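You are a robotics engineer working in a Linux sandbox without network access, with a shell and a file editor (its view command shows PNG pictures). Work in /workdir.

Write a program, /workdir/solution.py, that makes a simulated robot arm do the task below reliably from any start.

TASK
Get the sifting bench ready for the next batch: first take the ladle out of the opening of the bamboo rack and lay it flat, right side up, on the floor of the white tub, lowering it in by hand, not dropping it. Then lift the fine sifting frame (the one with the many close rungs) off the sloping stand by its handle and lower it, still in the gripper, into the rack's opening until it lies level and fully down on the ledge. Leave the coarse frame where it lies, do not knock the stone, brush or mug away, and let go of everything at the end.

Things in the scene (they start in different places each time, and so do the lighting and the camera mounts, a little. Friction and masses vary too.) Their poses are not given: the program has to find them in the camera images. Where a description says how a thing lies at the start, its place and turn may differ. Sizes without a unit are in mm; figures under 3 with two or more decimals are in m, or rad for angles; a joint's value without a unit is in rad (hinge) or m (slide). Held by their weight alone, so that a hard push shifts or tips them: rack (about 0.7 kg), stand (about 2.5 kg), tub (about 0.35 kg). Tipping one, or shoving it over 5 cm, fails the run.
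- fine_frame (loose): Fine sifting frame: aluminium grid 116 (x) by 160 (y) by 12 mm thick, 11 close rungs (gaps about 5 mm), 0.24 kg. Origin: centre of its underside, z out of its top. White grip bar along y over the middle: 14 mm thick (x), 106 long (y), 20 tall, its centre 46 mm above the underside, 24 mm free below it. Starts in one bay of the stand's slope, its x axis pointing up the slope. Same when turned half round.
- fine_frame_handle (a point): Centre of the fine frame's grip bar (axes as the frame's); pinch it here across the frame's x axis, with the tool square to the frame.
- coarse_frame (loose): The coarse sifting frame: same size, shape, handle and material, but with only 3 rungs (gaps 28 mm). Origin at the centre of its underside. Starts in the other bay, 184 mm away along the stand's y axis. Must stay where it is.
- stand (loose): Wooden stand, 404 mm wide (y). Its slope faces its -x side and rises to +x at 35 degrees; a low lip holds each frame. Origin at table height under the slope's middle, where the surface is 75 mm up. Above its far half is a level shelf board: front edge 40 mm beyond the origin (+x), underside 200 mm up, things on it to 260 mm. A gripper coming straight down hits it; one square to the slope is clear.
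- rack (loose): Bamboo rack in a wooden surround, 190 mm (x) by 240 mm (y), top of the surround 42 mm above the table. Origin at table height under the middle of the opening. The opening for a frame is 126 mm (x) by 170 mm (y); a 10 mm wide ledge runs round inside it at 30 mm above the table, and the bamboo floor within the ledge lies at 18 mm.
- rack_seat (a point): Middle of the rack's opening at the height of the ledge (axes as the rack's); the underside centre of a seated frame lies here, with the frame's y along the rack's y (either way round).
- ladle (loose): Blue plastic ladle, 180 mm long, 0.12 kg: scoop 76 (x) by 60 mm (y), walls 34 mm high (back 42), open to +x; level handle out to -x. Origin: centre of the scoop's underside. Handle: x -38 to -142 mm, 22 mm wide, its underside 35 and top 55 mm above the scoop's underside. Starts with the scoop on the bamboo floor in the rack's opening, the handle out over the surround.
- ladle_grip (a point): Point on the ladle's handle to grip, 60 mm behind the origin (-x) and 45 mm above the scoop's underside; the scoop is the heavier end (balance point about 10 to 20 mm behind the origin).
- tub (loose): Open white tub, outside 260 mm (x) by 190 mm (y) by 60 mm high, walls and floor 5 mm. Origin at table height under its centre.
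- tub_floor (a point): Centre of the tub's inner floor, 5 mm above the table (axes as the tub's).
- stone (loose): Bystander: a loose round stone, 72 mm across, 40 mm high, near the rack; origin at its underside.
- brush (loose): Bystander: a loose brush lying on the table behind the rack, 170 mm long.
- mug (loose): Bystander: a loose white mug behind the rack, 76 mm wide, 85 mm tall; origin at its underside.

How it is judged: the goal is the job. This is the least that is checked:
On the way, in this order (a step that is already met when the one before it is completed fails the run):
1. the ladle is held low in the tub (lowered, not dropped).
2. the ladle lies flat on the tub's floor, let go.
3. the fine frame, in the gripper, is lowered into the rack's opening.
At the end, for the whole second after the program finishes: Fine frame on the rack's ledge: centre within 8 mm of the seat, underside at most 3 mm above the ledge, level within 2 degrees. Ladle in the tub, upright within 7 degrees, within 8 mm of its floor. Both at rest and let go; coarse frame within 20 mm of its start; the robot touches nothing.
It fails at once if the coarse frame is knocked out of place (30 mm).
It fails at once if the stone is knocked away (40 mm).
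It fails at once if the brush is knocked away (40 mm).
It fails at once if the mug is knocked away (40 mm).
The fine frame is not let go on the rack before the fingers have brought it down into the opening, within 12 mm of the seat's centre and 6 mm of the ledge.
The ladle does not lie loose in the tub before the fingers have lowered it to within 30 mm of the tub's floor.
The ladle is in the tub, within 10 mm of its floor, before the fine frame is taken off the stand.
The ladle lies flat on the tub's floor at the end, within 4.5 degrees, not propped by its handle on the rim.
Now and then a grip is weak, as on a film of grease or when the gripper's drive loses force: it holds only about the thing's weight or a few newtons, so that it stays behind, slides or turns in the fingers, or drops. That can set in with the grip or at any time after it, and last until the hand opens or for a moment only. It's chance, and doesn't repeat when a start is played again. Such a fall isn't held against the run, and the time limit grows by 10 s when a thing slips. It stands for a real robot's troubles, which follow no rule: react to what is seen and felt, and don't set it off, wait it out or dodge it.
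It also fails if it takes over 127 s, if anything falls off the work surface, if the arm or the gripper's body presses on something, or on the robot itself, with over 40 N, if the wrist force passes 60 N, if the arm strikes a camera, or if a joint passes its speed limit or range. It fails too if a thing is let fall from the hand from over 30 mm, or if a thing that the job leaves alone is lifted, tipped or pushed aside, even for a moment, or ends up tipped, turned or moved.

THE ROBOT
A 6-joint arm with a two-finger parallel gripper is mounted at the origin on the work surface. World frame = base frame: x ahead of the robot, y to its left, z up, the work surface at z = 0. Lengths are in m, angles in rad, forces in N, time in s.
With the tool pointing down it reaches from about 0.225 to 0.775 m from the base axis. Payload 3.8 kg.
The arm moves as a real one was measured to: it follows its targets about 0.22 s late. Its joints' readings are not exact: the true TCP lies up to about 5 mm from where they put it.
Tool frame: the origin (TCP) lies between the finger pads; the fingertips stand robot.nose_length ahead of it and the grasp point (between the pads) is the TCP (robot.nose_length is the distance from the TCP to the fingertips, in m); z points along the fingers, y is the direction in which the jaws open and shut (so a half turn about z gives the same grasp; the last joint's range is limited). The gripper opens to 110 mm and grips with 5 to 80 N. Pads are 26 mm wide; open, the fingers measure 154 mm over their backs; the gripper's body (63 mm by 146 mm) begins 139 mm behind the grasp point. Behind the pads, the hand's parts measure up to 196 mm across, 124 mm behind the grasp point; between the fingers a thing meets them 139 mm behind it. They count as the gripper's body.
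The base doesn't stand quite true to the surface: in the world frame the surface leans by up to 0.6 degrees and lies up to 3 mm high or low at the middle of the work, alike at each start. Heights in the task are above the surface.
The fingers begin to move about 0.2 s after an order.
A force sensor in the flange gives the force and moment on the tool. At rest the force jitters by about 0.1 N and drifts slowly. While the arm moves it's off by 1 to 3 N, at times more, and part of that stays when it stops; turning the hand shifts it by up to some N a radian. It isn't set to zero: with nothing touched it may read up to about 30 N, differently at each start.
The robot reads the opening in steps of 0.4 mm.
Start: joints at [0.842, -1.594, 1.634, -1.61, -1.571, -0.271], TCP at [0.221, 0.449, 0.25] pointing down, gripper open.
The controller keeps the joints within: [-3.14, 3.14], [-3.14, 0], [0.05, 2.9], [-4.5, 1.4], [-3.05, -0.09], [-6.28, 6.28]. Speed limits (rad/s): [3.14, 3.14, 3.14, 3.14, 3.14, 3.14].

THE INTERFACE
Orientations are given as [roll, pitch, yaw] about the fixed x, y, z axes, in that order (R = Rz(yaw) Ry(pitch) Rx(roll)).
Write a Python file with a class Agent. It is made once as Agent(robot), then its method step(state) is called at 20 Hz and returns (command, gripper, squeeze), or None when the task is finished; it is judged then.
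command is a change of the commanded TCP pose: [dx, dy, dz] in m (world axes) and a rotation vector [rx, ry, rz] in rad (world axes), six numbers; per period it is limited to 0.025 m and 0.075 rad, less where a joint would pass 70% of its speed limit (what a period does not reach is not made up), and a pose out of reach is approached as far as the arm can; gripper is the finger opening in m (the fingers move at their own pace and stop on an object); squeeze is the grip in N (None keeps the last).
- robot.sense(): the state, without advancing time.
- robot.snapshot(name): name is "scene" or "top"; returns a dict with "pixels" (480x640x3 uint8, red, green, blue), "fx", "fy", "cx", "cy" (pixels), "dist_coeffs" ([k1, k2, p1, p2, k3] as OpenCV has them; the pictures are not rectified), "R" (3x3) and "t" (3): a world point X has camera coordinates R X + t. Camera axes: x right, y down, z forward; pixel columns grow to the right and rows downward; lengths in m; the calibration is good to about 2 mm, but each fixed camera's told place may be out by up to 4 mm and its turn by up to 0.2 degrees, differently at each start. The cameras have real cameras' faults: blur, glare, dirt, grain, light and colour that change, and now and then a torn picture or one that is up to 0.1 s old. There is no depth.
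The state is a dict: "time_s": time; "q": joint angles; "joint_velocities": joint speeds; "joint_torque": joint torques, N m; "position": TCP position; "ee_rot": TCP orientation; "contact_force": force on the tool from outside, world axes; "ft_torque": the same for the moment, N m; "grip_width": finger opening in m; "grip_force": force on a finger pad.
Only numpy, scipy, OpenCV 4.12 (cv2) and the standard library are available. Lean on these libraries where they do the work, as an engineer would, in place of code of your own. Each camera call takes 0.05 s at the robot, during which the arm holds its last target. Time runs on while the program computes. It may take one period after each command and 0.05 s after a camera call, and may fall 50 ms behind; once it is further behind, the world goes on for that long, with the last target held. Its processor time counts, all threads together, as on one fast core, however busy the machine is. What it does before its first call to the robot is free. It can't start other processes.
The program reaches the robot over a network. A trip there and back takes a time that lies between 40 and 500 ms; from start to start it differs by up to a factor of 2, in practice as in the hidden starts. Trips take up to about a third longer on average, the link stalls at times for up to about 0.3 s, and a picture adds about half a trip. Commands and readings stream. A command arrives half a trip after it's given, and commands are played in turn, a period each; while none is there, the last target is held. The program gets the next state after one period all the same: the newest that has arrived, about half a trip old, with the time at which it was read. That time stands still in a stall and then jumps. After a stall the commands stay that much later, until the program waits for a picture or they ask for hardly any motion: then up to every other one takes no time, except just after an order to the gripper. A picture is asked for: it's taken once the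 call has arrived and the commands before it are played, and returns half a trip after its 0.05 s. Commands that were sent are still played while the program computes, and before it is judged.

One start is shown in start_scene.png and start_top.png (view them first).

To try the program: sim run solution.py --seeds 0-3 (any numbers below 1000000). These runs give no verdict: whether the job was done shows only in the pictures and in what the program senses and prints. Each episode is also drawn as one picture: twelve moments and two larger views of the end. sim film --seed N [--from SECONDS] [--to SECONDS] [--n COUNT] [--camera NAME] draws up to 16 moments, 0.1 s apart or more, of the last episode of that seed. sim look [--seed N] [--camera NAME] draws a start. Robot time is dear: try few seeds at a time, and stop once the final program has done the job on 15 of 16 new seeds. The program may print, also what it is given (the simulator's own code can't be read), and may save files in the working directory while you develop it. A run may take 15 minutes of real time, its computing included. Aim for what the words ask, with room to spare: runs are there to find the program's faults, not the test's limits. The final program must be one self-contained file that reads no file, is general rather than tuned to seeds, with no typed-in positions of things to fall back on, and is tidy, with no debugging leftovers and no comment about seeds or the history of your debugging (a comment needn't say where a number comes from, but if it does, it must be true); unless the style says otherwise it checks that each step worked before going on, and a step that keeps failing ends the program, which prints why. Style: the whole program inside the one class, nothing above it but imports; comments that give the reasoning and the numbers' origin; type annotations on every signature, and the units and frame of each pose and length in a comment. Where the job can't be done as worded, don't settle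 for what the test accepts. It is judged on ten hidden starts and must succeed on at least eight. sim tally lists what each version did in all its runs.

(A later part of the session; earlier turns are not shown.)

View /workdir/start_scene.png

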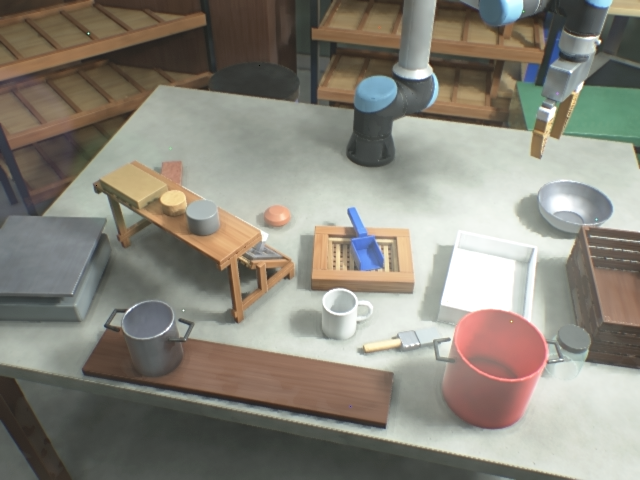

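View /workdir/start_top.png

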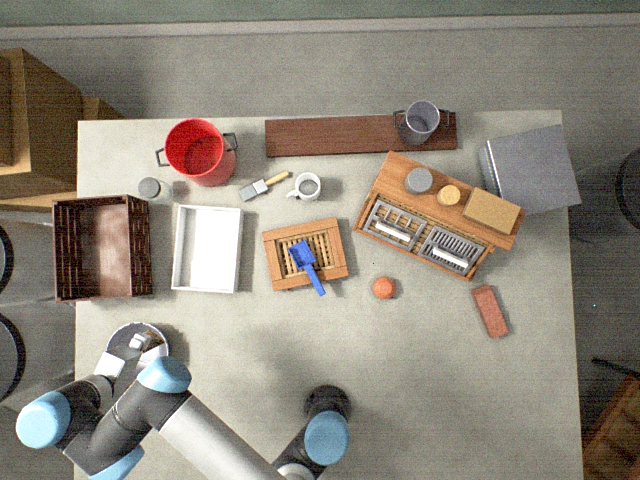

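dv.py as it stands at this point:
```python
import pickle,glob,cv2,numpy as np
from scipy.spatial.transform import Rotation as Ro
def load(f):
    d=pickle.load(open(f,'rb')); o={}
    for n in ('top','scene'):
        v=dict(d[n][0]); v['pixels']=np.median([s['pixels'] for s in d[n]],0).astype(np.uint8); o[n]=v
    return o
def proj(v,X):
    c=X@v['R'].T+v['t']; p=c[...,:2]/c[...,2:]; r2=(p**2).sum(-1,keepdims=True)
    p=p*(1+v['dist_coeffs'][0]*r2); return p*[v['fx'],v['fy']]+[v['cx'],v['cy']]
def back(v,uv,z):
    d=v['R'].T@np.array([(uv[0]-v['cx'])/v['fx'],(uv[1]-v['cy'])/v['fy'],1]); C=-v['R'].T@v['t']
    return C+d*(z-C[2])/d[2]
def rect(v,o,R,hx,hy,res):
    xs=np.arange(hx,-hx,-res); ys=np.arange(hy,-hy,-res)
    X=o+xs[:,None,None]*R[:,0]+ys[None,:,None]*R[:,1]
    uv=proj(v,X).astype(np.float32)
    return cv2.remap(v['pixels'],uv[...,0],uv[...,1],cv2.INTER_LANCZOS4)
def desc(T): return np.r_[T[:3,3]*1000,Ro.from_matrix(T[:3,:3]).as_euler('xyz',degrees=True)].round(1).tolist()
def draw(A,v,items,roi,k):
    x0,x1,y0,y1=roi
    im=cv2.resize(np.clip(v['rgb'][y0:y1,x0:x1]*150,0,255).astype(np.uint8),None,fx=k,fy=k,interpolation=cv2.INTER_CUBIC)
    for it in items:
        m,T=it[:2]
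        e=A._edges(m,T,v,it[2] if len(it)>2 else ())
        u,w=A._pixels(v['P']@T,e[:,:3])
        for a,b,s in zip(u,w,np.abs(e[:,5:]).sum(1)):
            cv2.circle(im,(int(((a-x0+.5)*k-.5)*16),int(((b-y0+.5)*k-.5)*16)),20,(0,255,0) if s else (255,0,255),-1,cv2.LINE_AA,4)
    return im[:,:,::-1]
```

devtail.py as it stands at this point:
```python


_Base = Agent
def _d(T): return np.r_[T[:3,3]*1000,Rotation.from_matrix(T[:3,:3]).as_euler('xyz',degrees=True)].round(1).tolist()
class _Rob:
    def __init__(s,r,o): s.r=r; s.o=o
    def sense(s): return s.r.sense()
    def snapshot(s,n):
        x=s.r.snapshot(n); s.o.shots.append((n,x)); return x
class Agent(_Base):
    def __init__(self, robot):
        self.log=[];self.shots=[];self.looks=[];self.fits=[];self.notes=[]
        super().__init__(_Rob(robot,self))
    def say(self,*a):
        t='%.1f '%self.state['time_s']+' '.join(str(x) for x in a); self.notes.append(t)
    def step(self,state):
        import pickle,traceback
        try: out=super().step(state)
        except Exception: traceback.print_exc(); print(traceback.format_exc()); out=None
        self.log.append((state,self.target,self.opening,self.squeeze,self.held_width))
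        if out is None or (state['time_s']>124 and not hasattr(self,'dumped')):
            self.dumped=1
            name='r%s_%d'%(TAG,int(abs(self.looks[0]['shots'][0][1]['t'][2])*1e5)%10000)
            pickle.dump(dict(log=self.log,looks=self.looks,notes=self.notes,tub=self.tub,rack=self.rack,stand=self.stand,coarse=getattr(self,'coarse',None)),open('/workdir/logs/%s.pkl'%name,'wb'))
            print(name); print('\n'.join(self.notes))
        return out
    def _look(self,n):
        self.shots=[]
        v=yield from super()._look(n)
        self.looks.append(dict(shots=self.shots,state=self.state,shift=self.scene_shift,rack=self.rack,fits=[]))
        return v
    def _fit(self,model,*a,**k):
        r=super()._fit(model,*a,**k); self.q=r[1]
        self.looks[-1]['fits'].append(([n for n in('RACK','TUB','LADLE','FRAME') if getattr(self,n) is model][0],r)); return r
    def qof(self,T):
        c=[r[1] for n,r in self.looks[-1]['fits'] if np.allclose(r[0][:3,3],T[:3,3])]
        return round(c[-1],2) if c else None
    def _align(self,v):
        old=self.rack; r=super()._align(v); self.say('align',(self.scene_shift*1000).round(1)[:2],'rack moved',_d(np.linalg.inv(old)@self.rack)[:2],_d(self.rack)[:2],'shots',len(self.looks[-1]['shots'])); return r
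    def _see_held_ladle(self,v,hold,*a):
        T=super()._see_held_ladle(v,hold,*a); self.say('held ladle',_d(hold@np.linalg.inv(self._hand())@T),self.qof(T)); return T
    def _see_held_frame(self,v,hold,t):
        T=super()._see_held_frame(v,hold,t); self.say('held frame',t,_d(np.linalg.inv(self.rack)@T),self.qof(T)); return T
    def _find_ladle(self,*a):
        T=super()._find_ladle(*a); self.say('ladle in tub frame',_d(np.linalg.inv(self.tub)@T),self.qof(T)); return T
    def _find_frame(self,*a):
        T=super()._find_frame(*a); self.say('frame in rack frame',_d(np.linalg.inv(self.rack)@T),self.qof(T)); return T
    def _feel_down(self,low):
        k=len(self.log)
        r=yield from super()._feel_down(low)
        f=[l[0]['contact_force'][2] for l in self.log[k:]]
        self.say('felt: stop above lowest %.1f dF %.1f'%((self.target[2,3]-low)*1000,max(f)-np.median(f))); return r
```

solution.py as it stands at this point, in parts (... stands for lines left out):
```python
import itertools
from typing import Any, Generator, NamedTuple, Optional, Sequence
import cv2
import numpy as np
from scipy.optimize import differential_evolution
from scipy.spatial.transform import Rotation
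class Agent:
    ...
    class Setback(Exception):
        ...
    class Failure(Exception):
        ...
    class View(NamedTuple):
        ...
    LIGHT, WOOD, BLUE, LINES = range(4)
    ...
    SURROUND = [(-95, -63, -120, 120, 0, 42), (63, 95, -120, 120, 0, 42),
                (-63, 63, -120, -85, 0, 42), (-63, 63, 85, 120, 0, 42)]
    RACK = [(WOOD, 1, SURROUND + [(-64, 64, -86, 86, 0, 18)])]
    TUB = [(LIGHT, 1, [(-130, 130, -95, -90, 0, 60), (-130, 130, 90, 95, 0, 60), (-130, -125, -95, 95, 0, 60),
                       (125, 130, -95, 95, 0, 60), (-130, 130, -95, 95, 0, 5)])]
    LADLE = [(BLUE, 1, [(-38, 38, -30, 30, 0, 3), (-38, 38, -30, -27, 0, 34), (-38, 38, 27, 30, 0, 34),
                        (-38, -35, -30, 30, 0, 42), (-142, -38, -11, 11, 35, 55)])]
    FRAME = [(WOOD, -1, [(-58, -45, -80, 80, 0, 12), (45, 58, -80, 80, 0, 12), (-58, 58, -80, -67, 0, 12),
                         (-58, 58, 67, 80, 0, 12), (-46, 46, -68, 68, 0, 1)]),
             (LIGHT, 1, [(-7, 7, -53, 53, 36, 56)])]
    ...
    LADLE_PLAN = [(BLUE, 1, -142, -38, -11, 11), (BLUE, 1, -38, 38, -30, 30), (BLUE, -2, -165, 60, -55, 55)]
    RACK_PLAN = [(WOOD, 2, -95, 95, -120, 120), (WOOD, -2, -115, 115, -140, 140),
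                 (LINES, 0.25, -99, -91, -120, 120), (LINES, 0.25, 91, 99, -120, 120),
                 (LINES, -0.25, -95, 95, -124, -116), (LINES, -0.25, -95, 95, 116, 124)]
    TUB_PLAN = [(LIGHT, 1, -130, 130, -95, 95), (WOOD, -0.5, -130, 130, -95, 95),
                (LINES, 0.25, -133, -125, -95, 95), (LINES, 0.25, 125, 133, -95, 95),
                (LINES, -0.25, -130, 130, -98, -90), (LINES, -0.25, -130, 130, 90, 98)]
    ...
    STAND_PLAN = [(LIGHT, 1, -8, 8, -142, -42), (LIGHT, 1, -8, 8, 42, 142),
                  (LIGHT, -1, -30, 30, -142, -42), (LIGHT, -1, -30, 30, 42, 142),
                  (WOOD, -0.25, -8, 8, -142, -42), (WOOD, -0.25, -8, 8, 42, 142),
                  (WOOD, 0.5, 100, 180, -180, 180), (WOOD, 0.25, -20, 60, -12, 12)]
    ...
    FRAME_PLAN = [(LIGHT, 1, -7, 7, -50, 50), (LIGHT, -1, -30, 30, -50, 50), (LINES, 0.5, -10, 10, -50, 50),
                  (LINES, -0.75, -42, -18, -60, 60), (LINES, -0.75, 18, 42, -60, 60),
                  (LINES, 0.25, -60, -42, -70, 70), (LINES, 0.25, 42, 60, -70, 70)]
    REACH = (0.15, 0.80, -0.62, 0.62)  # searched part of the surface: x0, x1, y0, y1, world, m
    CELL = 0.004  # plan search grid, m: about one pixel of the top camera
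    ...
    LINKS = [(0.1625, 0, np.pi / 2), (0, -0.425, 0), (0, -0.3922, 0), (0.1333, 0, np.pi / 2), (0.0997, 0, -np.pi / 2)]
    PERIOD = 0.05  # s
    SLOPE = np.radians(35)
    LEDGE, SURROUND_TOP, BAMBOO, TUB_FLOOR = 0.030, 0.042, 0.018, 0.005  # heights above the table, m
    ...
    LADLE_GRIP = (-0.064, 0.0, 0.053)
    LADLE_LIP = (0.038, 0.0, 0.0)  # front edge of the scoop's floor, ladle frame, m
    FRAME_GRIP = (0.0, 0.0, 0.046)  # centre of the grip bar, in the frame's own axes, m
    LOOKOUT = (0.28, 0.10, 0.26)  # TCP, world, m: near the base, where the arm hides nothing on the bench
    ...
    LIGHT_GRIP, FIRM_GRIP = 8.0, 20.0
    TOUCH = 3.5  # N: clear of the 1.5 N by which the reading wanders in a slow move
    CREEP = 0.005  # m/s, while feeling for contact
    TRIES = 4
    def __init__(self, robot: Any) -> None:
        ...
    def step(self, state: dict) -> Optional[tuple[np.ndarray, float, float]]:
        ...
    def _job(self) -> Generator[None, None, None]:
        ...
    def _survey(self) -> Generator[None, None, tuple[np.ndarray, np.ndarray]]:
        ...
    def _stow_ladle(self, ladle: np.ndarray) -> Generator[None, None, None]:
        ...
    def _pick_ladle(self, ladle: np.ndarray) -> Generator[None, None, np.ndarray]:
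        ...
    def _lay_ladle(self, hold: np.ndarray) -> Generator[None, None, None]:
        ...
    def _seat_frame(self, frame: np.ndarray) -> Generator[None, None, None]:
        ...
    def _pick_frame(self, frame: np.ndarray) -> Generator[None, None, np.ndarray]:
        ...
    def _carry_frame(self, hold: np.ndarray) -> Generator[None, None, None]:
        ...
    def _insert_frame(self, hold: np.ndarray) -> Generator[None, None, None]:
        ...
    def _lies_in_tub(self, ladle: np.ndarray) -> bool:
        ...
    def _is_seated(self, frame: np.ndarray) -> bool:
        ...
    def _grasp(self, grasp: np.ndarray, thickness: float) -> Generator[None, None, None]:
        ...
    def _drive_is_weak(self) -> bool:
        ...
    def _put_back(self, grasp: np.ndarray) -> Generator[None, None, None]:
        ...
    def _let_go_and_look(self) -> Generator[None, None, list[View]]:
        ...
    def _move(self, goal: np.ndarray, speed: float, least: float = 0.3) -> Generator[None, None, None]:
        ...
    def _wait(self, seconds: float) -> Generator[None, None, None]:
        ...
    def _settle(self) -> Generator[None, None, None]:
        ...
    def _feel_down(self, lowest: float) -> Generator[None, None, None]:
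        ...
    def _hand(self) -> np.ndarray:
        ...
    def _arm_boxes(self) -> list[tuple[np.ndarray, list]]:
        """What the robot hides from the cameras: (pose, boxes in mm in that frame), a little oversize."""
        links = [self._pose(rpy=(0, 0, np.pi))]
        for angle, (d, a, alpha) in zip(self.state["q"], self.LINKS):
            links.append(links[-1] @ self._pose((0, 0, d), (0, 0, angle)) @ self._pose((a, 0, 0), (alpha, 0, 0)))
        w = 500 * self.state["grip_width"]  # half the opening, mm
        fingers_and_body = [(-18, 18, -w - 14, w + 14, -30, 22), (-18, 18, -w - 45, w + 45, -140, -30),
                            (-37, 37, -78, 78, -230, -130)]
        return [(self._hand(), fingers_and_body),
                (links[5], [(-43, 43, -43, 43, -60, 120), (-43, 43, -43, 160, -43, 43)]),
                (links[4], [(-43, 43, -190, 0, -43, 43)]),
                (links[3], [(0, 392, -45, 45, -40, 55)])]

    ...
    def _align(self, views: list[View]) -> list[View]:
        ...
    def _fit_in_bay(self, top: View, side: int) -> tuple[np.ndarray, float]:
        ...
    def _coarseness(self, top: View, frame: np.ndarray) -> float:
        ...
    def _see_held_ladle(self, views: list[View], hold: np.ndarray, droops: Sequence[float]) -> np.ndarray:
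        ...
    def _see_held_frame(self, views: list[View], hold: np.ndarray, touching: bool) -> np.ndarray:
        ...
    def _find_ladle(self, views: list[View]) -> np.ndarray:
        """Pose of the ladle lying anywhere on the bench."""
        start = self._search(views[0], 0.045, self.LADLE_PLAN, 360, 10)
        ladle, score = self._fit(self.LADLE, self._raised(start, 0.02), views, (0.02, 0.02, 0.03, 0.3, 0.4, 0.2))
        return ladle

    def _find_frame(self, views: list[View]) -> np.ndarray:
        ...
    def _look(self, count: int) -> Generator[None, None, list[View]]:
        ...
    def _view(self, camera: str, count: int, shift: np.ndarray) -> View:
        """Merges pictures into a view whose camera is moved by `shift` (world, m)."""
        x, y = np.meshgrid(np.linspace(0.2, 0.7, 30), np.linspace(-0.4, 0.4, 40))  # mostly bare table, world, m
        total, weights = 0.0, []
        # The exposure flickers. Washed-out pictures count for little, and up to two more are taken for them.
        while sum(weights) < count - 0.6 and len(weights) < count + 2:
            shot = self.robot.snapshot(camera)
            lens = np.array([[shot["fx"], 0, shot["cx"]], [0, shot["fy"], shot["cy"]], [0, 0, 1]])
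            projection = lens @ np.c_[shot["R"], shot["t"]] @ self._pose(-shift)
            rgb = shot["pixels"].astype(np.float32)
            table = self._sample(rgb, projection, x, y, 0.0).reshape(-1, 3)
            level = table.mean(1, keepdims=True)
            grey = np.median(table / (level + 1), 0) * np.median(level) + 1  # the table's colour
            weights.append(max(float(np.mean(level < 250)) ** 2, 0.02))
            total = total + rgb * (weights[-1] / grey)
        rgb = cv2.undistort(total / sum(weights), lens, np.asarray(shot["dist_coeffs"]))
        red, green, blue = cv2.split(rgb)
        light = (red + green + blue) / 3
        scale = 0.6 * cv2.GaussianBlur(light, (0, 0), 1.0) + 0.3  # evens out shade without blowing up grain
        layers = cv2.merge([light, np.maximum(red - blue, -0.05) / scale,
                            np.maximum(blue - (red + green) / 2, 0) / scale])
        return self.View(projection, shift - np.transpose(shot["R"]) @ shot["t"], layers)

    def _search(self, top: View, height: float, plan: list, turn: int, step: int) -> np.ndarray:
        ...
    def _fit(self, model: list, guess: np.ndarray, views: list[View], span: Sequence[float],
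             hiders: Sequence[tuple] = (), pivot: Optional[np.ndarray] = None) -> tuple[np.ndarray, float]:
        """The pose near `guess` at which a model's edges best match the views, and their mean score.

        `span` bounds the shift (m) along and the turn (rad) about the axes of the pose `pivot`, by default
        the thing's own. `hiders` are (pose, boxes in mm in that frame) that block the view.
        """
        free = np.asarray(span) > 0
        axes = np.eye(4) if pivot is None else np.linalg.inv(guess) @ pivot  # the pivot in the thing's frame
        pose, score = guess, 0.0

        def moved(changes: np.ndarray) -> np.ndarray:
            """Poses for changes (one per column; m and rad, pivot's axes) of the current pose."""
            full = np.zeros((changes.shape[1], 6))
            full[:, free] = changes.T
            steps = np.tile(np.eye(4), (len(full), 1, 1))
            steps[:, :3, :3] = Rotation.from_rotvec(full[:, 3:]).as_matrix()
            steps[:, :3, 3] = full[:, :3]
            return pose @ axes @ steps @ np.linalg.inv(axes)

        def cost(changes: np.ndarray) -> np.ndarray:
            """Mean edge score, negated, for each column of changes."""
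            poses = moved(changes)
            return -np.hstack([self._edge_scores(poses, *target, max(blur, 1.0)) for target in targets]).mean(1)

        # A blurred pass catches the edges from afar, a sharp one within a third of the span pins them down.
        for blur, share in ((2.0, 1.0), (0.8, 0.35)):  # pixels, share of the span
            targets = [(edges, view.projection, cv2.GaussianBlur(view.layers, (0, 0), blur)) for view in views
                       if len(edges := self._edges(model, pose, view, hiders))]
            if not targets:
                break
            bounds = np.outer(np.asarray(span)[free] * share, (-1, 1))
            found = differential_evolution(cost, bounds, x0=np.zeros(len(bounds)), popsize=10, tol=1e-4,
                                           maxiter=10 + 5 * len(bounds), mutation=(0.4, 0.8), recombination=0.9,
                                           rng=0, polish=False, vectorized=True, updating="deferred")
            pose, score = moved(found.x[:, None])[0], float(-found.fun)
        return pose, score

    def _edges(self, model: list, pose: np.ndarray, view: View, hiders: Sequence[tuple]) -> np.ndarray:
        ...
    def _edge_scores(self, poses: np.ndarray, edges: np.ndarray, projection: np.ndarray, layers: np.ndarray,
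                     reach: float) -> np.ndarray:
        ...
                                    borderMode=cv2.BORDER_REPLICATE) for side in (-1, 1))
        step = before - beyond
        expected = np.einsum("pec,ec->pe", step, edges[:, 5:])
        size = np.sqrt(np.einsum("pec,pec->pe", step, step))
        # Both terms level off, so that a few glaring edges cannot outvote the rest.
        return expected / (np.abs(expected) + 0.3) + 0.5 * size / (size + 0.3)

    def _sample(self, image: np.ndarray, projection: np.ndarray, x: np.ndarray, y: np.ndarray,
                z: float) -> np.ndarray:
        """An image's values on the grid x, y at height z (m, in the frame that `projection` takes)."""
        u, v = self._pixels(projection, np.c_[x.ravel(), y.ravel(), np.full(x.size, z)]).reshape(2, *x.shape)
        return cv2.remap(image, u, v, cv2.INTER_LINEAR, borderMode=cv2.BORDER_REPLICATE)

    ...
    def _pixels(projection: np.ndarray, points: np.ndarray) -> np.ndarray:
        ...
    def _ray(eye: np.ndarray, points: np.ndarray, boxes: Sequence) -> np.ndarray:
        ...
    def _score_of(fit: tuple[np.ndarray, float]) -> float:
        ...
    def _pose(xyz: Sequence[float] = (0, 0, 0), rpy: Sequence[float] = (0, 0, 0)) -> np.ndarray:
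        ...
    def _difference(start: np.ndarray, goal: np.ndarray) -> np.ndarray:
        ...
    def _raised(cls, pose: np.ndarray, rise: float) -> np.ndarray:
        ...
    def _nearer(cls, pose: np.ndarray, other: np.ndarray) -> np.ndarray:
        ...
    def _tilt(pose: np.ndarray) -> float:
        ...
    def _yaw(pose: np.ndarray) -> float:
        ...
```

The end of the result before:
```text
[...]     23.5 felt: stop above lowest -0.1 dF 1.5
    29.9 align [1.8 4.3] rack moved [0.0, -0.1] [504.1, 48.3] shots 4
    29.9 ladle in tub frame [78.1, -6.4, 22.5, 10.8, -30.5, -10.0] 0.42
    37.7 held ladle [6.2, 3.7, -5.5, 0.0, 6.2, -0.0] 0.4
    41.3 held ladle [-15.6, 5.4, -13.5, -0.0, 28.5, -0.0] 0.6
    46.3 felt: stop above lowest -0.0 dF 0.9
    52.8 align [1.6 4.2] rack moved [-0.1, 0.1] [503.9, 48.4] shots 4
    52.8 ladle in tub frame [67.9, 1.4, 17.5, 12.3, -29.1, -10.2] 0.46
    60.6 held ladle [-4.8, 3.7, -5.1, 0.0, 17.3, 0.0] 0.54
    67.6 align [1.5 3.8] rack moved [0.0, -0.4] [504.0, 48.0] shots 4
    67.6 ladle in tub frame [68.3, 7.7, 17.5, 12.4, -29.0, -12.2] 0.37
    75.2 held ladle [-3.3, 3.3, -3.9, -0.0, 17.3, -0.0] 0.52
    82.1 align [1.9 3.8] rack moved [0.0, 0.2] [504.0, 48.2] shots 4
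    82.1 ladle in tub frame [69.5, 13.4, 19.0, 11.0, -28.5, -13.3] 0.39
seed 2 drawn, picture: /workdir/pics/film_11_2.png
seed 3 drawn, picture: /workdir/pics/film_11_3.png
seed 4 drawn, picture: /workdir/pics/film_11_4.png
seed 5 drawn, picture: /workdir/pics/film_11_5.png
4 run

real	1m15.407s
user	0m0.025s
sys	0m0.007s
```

```bash
cd /workdir; cat > dv2.py <<'E'
import pickle,glob,cv2,numpy as np,importlib,sys,time
from scipy.spatial.transform import Rotation as Ro
from solution import Agent
from dv import desc
np.set_printoptions(suppress=True,linewidth=200,precision=2)
class Rob:
    def __init__(s,look): s.look=look; s.reset()
    def reset(s): s.q={n:[x for m,x in s.look['shots'] if m==n] for n in('top','scene')}; s.i={'top':0,'scene':0}
    def sense(s): return s.look['state']
    def snapshot(s,n): s.i[n]+=1; return s.q[n][(s.i[n]-1)%len(s.q[n])]
def replay(L,k):
    look=L['looks'][k]; r=Rob(look); A=Agent(r)
    A.rack,A.tub,A.stand,A.coarse=look['rack'],L['tub'],L['stand'],L['coarse']; A.scene_shift=look['shift']
    if k==0: A.rack=L['looks'][1]['rack']; A.scene_shift=L['looks'][1]['shift']
    V=[A._view('top',len(r.q['top']),np.zeros(3)),A._view('scene',len(r.q['scene']),A.scene_shift)]
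    A.rgb=[cv2.undistort(np.mean([s['pixels'] for s in r.q[n]],0).astype(np.uint8),np.array([[r.q[n][0]['fx'],0,r.q[n][0]['cx']],[0,r.q[n][0]['fy'],r.q[n][0]['cy']],[0,0,1]]),r.q[n][0]['dist_coeffs']) for n in('top','scene')]
    return A,V
def crop(A,V,c,items,centre,half=55,k=4,layer=None):
    v=V[c]; u,w=A._pixels(v.projection,np.array([centre]))[:,0]; x0,y0=int(u)-half,int(w)-half
    src=A.rgb[c] if layer is None else cv2.cvtColor(np.clip(v.layers[...,layer]*250,0,255).astype(np.uint8),cv2.COLOR_GRAY2RGB)
    src=cv2.copyMakeBorder(src,200,200,200,200,cv2.BORDER_CONSTANT)
    im=cv2.resize(src[y0+200:y0+200+2*half,x0+200:x0+200+2*half],None,fx=k,fy=k,interpolation=cv2.INTER_CUBIC)
    for it in items:
        e=A._edges(it[0],it[1],v,it[2] if len(it)>2 else ())
        u,w=A._pixels(v.projection@it[1],e[:,:3])
        for a,b,s in zip(u,w,np.abs(e[:,5:]).sum(1)):
            cv2.circle(im,(int(((a-x0+.5)*k-.5)*16),int(((b-y0+.5)*k-.5)*16)),18,(0,255,0) if s else (255,0,255),-1,cv2.LINE_AA,4)
    return im[:,:,::-1]
def load(n): return pickle.load(open('logs/%s.pkl'%n,'rb'))
E
cat > t8.py <<'E'
from dv2 import *
rows=[]
for n in ('ra_1299','ra_2915','ra_1013','ra_657'):
    L=load(n);row=[]
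    for k in (2,3):
        A,V=replay(L,k)
        T=max([r for m,r in L['looks'][k]['fits'] if m=='LADLE'],key=lambda r:r[1])[0]
        row+=[crop(A,V,c,[(A.LADLE,T,A._arm_boxes())],T[:3,3]-[.04,0,-.03]) for c in (0,1)]
    rows.append(np.hstack(row))
cv2.imwrite('a.png',np.vstack(rows))
E
python3 t8.py
```

View /workdir/a.png

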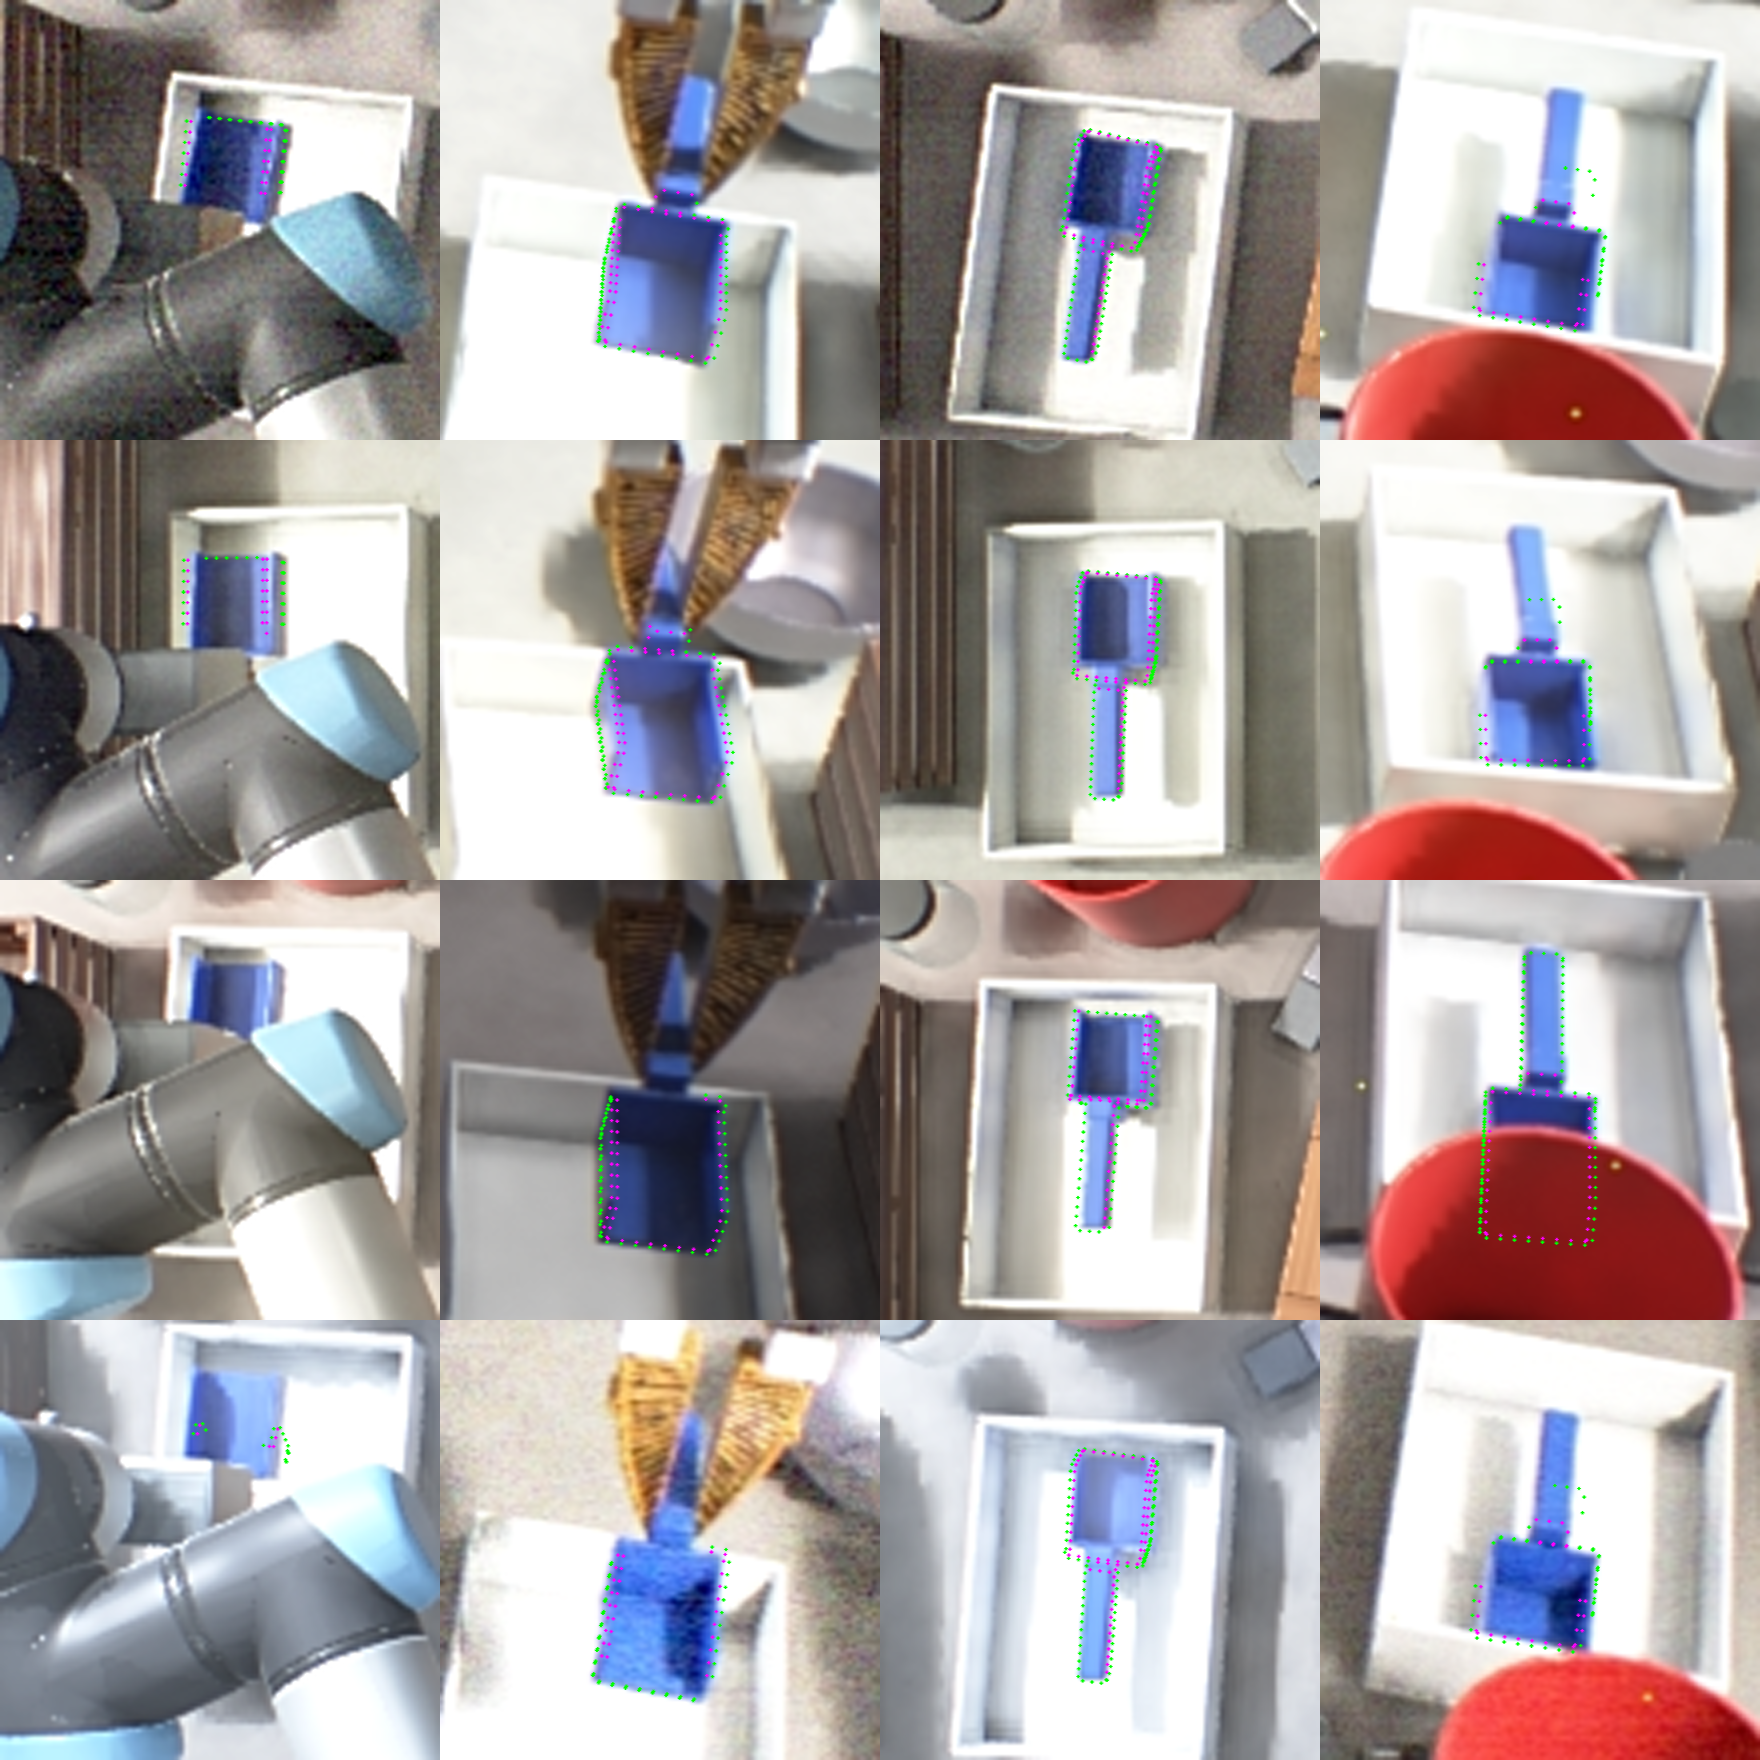

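```bash
cd /workdir; python3 - <<'E'
s=open('solution.py').read()
def rep(a,b,n=1):
    global s
    assert s.count(a)==n,(a,s.count(a)); s=s.replace(a,b)
rep('''        layers = cv2.merge([light, np.maximum(red - blue, -0.05) / scale,
                            np.maximum(blue - (red + green) / 2, 0) / scale])
''','''        deep_blue = np.maximum(blue - np.maximum(red, 1.5 * green - 0.5 * red), 0)  # not the arm's cyan caps
        layers = cv2.merge([light, np.maximum(red - blue, -0.05) / scale, deep_blue / scale])
''')
rep('''            return -np.hstack([self._edge_scores(poses, *target, max(blur, 1.0)) for target in targets]).mean(1)
''','''            edges = np.hstack([self._edge_scores(poses, *target, max(blur, 1.0)) for target in targets]).mean(1)
            return sum(self._uncovered(model, poses, *sight) for sight in sights) - edges
''')
rep('''        pose, score = guess, 0.0
''','''        pose, score = guess, 0.0
        # Part of the ladle is often hidden, and then a wrong pose may fit the edges. It must cover the blue too.
        sights = [(view.eye, self._blue_rays(view, guess)) for view in views if model is self.LADLE]
''')
rep('''    def _sample(self''','''    def _blue_rays(self, view: View, near: np.ndarray) -> np.ndarray:
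        """Directions (world) of up to 100 of the blue pixels within 0.18 m of a ladle at the pose `near`."""
        blue = cv2.GaussianBlur(view.layers[..., self.BLUE], (0, 0), 0.8)
        rows, columns = np.nonzero(blue > 0.15)
        rays = np.linalg.solve(view.projection[:, :3], np.array([columns, rows, np.ones_like(rows)])).T
        rays /= np.linalg.norm(rays, axis=1, keepdims=True)
        close = np.linalg.norm(np.cross(rays, (near @ (-0.05, 0, 0.03, 1))[:3] - view.eye), axis=1) < 0.18
        rays, strength = rays[close], blue[rows, columns][close]
        if len(rays):
            rays = rays[strength > 0.45 * np.percentile(strength, 90)]  # drops the blurred fringe
        return np.random.default_rng(0).permutation(rays)[:100]

    @staticmethod
    def _uncovered(model: list, poses: np.ndarray, eye: np.ndarray, rays: np.ndarray) -> np.ndarray:
        """For each pose, the share of the rays from `eye` (world, m) that miss the model; near misses count less."""
        boxes = np.float32(model[0][2]).reshape(-1, 3, 2, 1, 1) / 1000
        starts = np.einsum("pji,pj->ip", poses[:, :3, :3], eye - poses[:, :3, 3]).astype(np.float32)  # own frame, m
        steps = 1 / (poses[:, :3, :3].transpose(2, 0, 1) @ rays.T + 1e-9).astype(np.float32)
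        low, high = ((boxes[:, :, side] - starts[..., None]) * steps for side in (0, 1))
        gap = (np.minimum(low, high).max(1) - np.maximum(low, high).min(1)).min(0)  # along the ray, m
        gap = np.maximum(gap, 0)
        return (gap / (gap + 0.02)).sum(1) / max(len(rays), 1)

    def _sample(self''')
rep('''        start = self._search(views[0], 0.045, self.LADLE_PLAN, 360, 10)
        ladle, score = self._fit(self.LADLE, self._raised(start, 0.02), views, (0.02, 0.02, 0.03, 0.3, 0.4, 0.2))
        return ladle
''','''        hiders = [(self.tub, self.TUB[0][2][:4]), (self.rack, self.SURROUND)]
        middle = self._pose((-0.05, 0, 0.028))  # of its bulk, ladle frame, m
        found = self._raised(self._search(views[0], 0.045, self.LADLE_PLAN, 360, 10), 0.012) @ middle
        fits = []
        # Upright, on either side, upside down: from above these look much alike.
        for roll in (0, np.pi / 2, -np.pi / 2, np.pi):
            guess = found @ self._pose(rpy=(roll, 0, 0)) @ np.linalg.inv(middle)
            fits.append(self._fit(self.LADLE, guess, views, (0.02, 0.025, 0.03, 0.5, 0.5, 0.25), hiders, found))
        self.dbg = [round(f[1], 2) for f in fits]
        return max(fits, key=self._score_of)[0]
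''')
rep('''        fingers_and_body = [(-18, 18, -w - 14, w + 14, -30, 22), (-18, 18, -w - 45, w + 45, -140, -30),
                            (-37, 37, -78, 78, -230, -130)]
''','''        fingers_and_body = [(-18, 18, w, w + 18, -30, 22), (-18, 18, -w - 18, -w, -30, 22),
                            (-18, 18, w, w + 45, -140, -30), (-18, 18, -w - 45, -w, -140, -30),
                            (-37, 37, -78, 78, -230, -130)]
''')
open('solution.py','w').write(s)
E
cat > t9.py <<'E'
from dv2 import *
rows=[]
for n in ('ra_1299','ra_2915','ra_1013','ra_657'):
    L=load(n);row=[];print(n)
    for k,look in enumerate(L['looks']):
        if k==0 or not any(m=='LADLE' for m,r in look['fits']):continue
        A,V=replay(L,k);t=time.process_time()
        if look['state']['grip_width']<.03:
            hold=A._pose(A.LADLE_GRIP,(np.pi,0,0))
            if (A._hand()@np.linalg.inv(hold))[0,0]<0: hold=hold@A._pose(rpy=(0,0,np.pi))
            T=A._see_held_ladle(V,hold,(0,.4,.8,1.2) if A._hand()[2,3]>.15 else (0,.2))
            print(k,'held',desc(hold@np.linalg.inv(A._hand())@T),round(time.process_time()-t,2))
        else:
            T=A._find_ladle(V);print(k,'lying',desc(np.linalg.inv(A.tub)@T),A.dbg,round(time.process_time()-t,2))
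        if k in(2,3): row+=[crop(A,V,c,[(A.LADLE,T,A._arm_boxes())],T[:3,3]-[.04,0,-.03],layer=2) for c in (0,1)]
    rows.append(np.hstack(row))
cv2.imwrite('a.png',np.vstack(rows))
E
export OMP_NUM_THREADS=1 OPENBLAS_NUM_THREADS=1; python3 t9.py
```

View /workdir/a.png

```text
ra_1299
1 held [2.1, 4.6, -0.7, -0.0, -4.8, 0.0] 0.18
2 held [1.9, 4.3, -0.4, 0.0, 3.7, 0.0] 0.34
3 lying [64.9, 3.8, 6.1, 7.4, -1.8, -2.8] [0.54, 0.28, 0.3, 0.41] 0.67
4 held [-7.3, 5.5, -4.0, -0.0, 23.9, 0.0] 0.17
5 lying [66.6, 9.3, 7.5, 5.2, -1.8, -5.2] [0.51, 0.3, 0.3, 0.38] 0.65
6 held [-6.0, 5.9, -3.4, 0.0, 21.2, -0.0] 0.18
7 lying [67.3, 20.0, 5.5, 5.9, -1.9, -7.7] [0.52, 0.28, 0.32, 0.38] 0.66
8 held [-4.0, 5.6, -1.5, 0.0, 6.6, -0.0] 0.16
9 lying [70.1, 26.8, 8.0, 2.2, -2.2, -9.5] [0.51, 0.33, 0.32, 0.4] 0.66
ra_2915
1 held [-0.1, 0.2, -2.2, -0.0, -4.3, 0.0] 0.16
2 held [-2.3, 3.9, 2.1, -0.0, 3.9, -0.0] 0.35
3 lying [57.3, 5.0, 7.2, 14.2, -2.1, -3.2] [0.5, 0.25, 0.28, 0.44] 0.71
4 held [-8.8, 4.3, -4.6, 0.0, 25.8, -0.0] 0.17
5 lying [59.7, 10.8, 7.4, 11.1, -1.5, -4.5] [0.5, 0.27, 0.28, 0.43] 0.67
6 held [-10.6, 2.4, -5.2, 0.0, 24.9, 0.0] 0.17
7 lying [60.4, 14.8, 9.2, 10.1, -4.7, -7.6] [0.5, 0.28, 0.29, 0.38] 0.69
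8 held [-10.0, 2.7, -4.9, 0.0, 23.4, 0.0] 0.17
9 lying [63.3, 19.6, 6.9, 8.9, -2.5, -8.8] [0.48, 0.29, 0.3, 0.43] 0.66
ra_1013
1 held [1.0, 1.4, 0.3, -0.0, -1.4, 0.0] 0.16
2 held [-1.9, 5.3, -1.2, -0.0, 0.0, 0.0] 0.3
3 lying [76.7, -3.6, 5.7, 6.9, -1.8, -2.0] [0.44, 0.25, 0.26, 0.39] 0.65
ra_657
1 held [3.3, -0.2, 5.2, -0.0, -1.7, -0.0] 0.17
2 held [-1.5, 5.6, 1.0, -0.0, -1.4, 0.0] 0.33
3 lying [74.2, -4.7, 6.6, 4.8, -2.9, -1.4] [0.47, 0.28, 0.25, 0.44] 0.67
4 held [5.4, 4.0, -3.1, 0.0, 12.1, -0.0] 0.18
5 held [-14.9, 4.8, -11.9, 0.0, 30.3, 0.0] 0.34
6 lying [63.0, 3.2, 6.1, 7.3, -2.6, -1.8] [0.51, 0.27, 0.26, 0.45] 0.67
7 held [-3.8, 4.2, -4.9, 0.0, 18.2, 0.0] 0.16
8 lying [62.8, 5.3, 37.0, -172.4, 20.5, -0.8] [0.41, 0.25, 0.24, 0.43] 0.63
9 held [-2.0, 3.6, -3.0, -0.0, 18.4, 0.0] 0.16
10 lying [64.9, 13.9, 8.8, 4.3, -3.3, -5.2] [0.46, 0.27, 0.23, 0.38] 0.65
```

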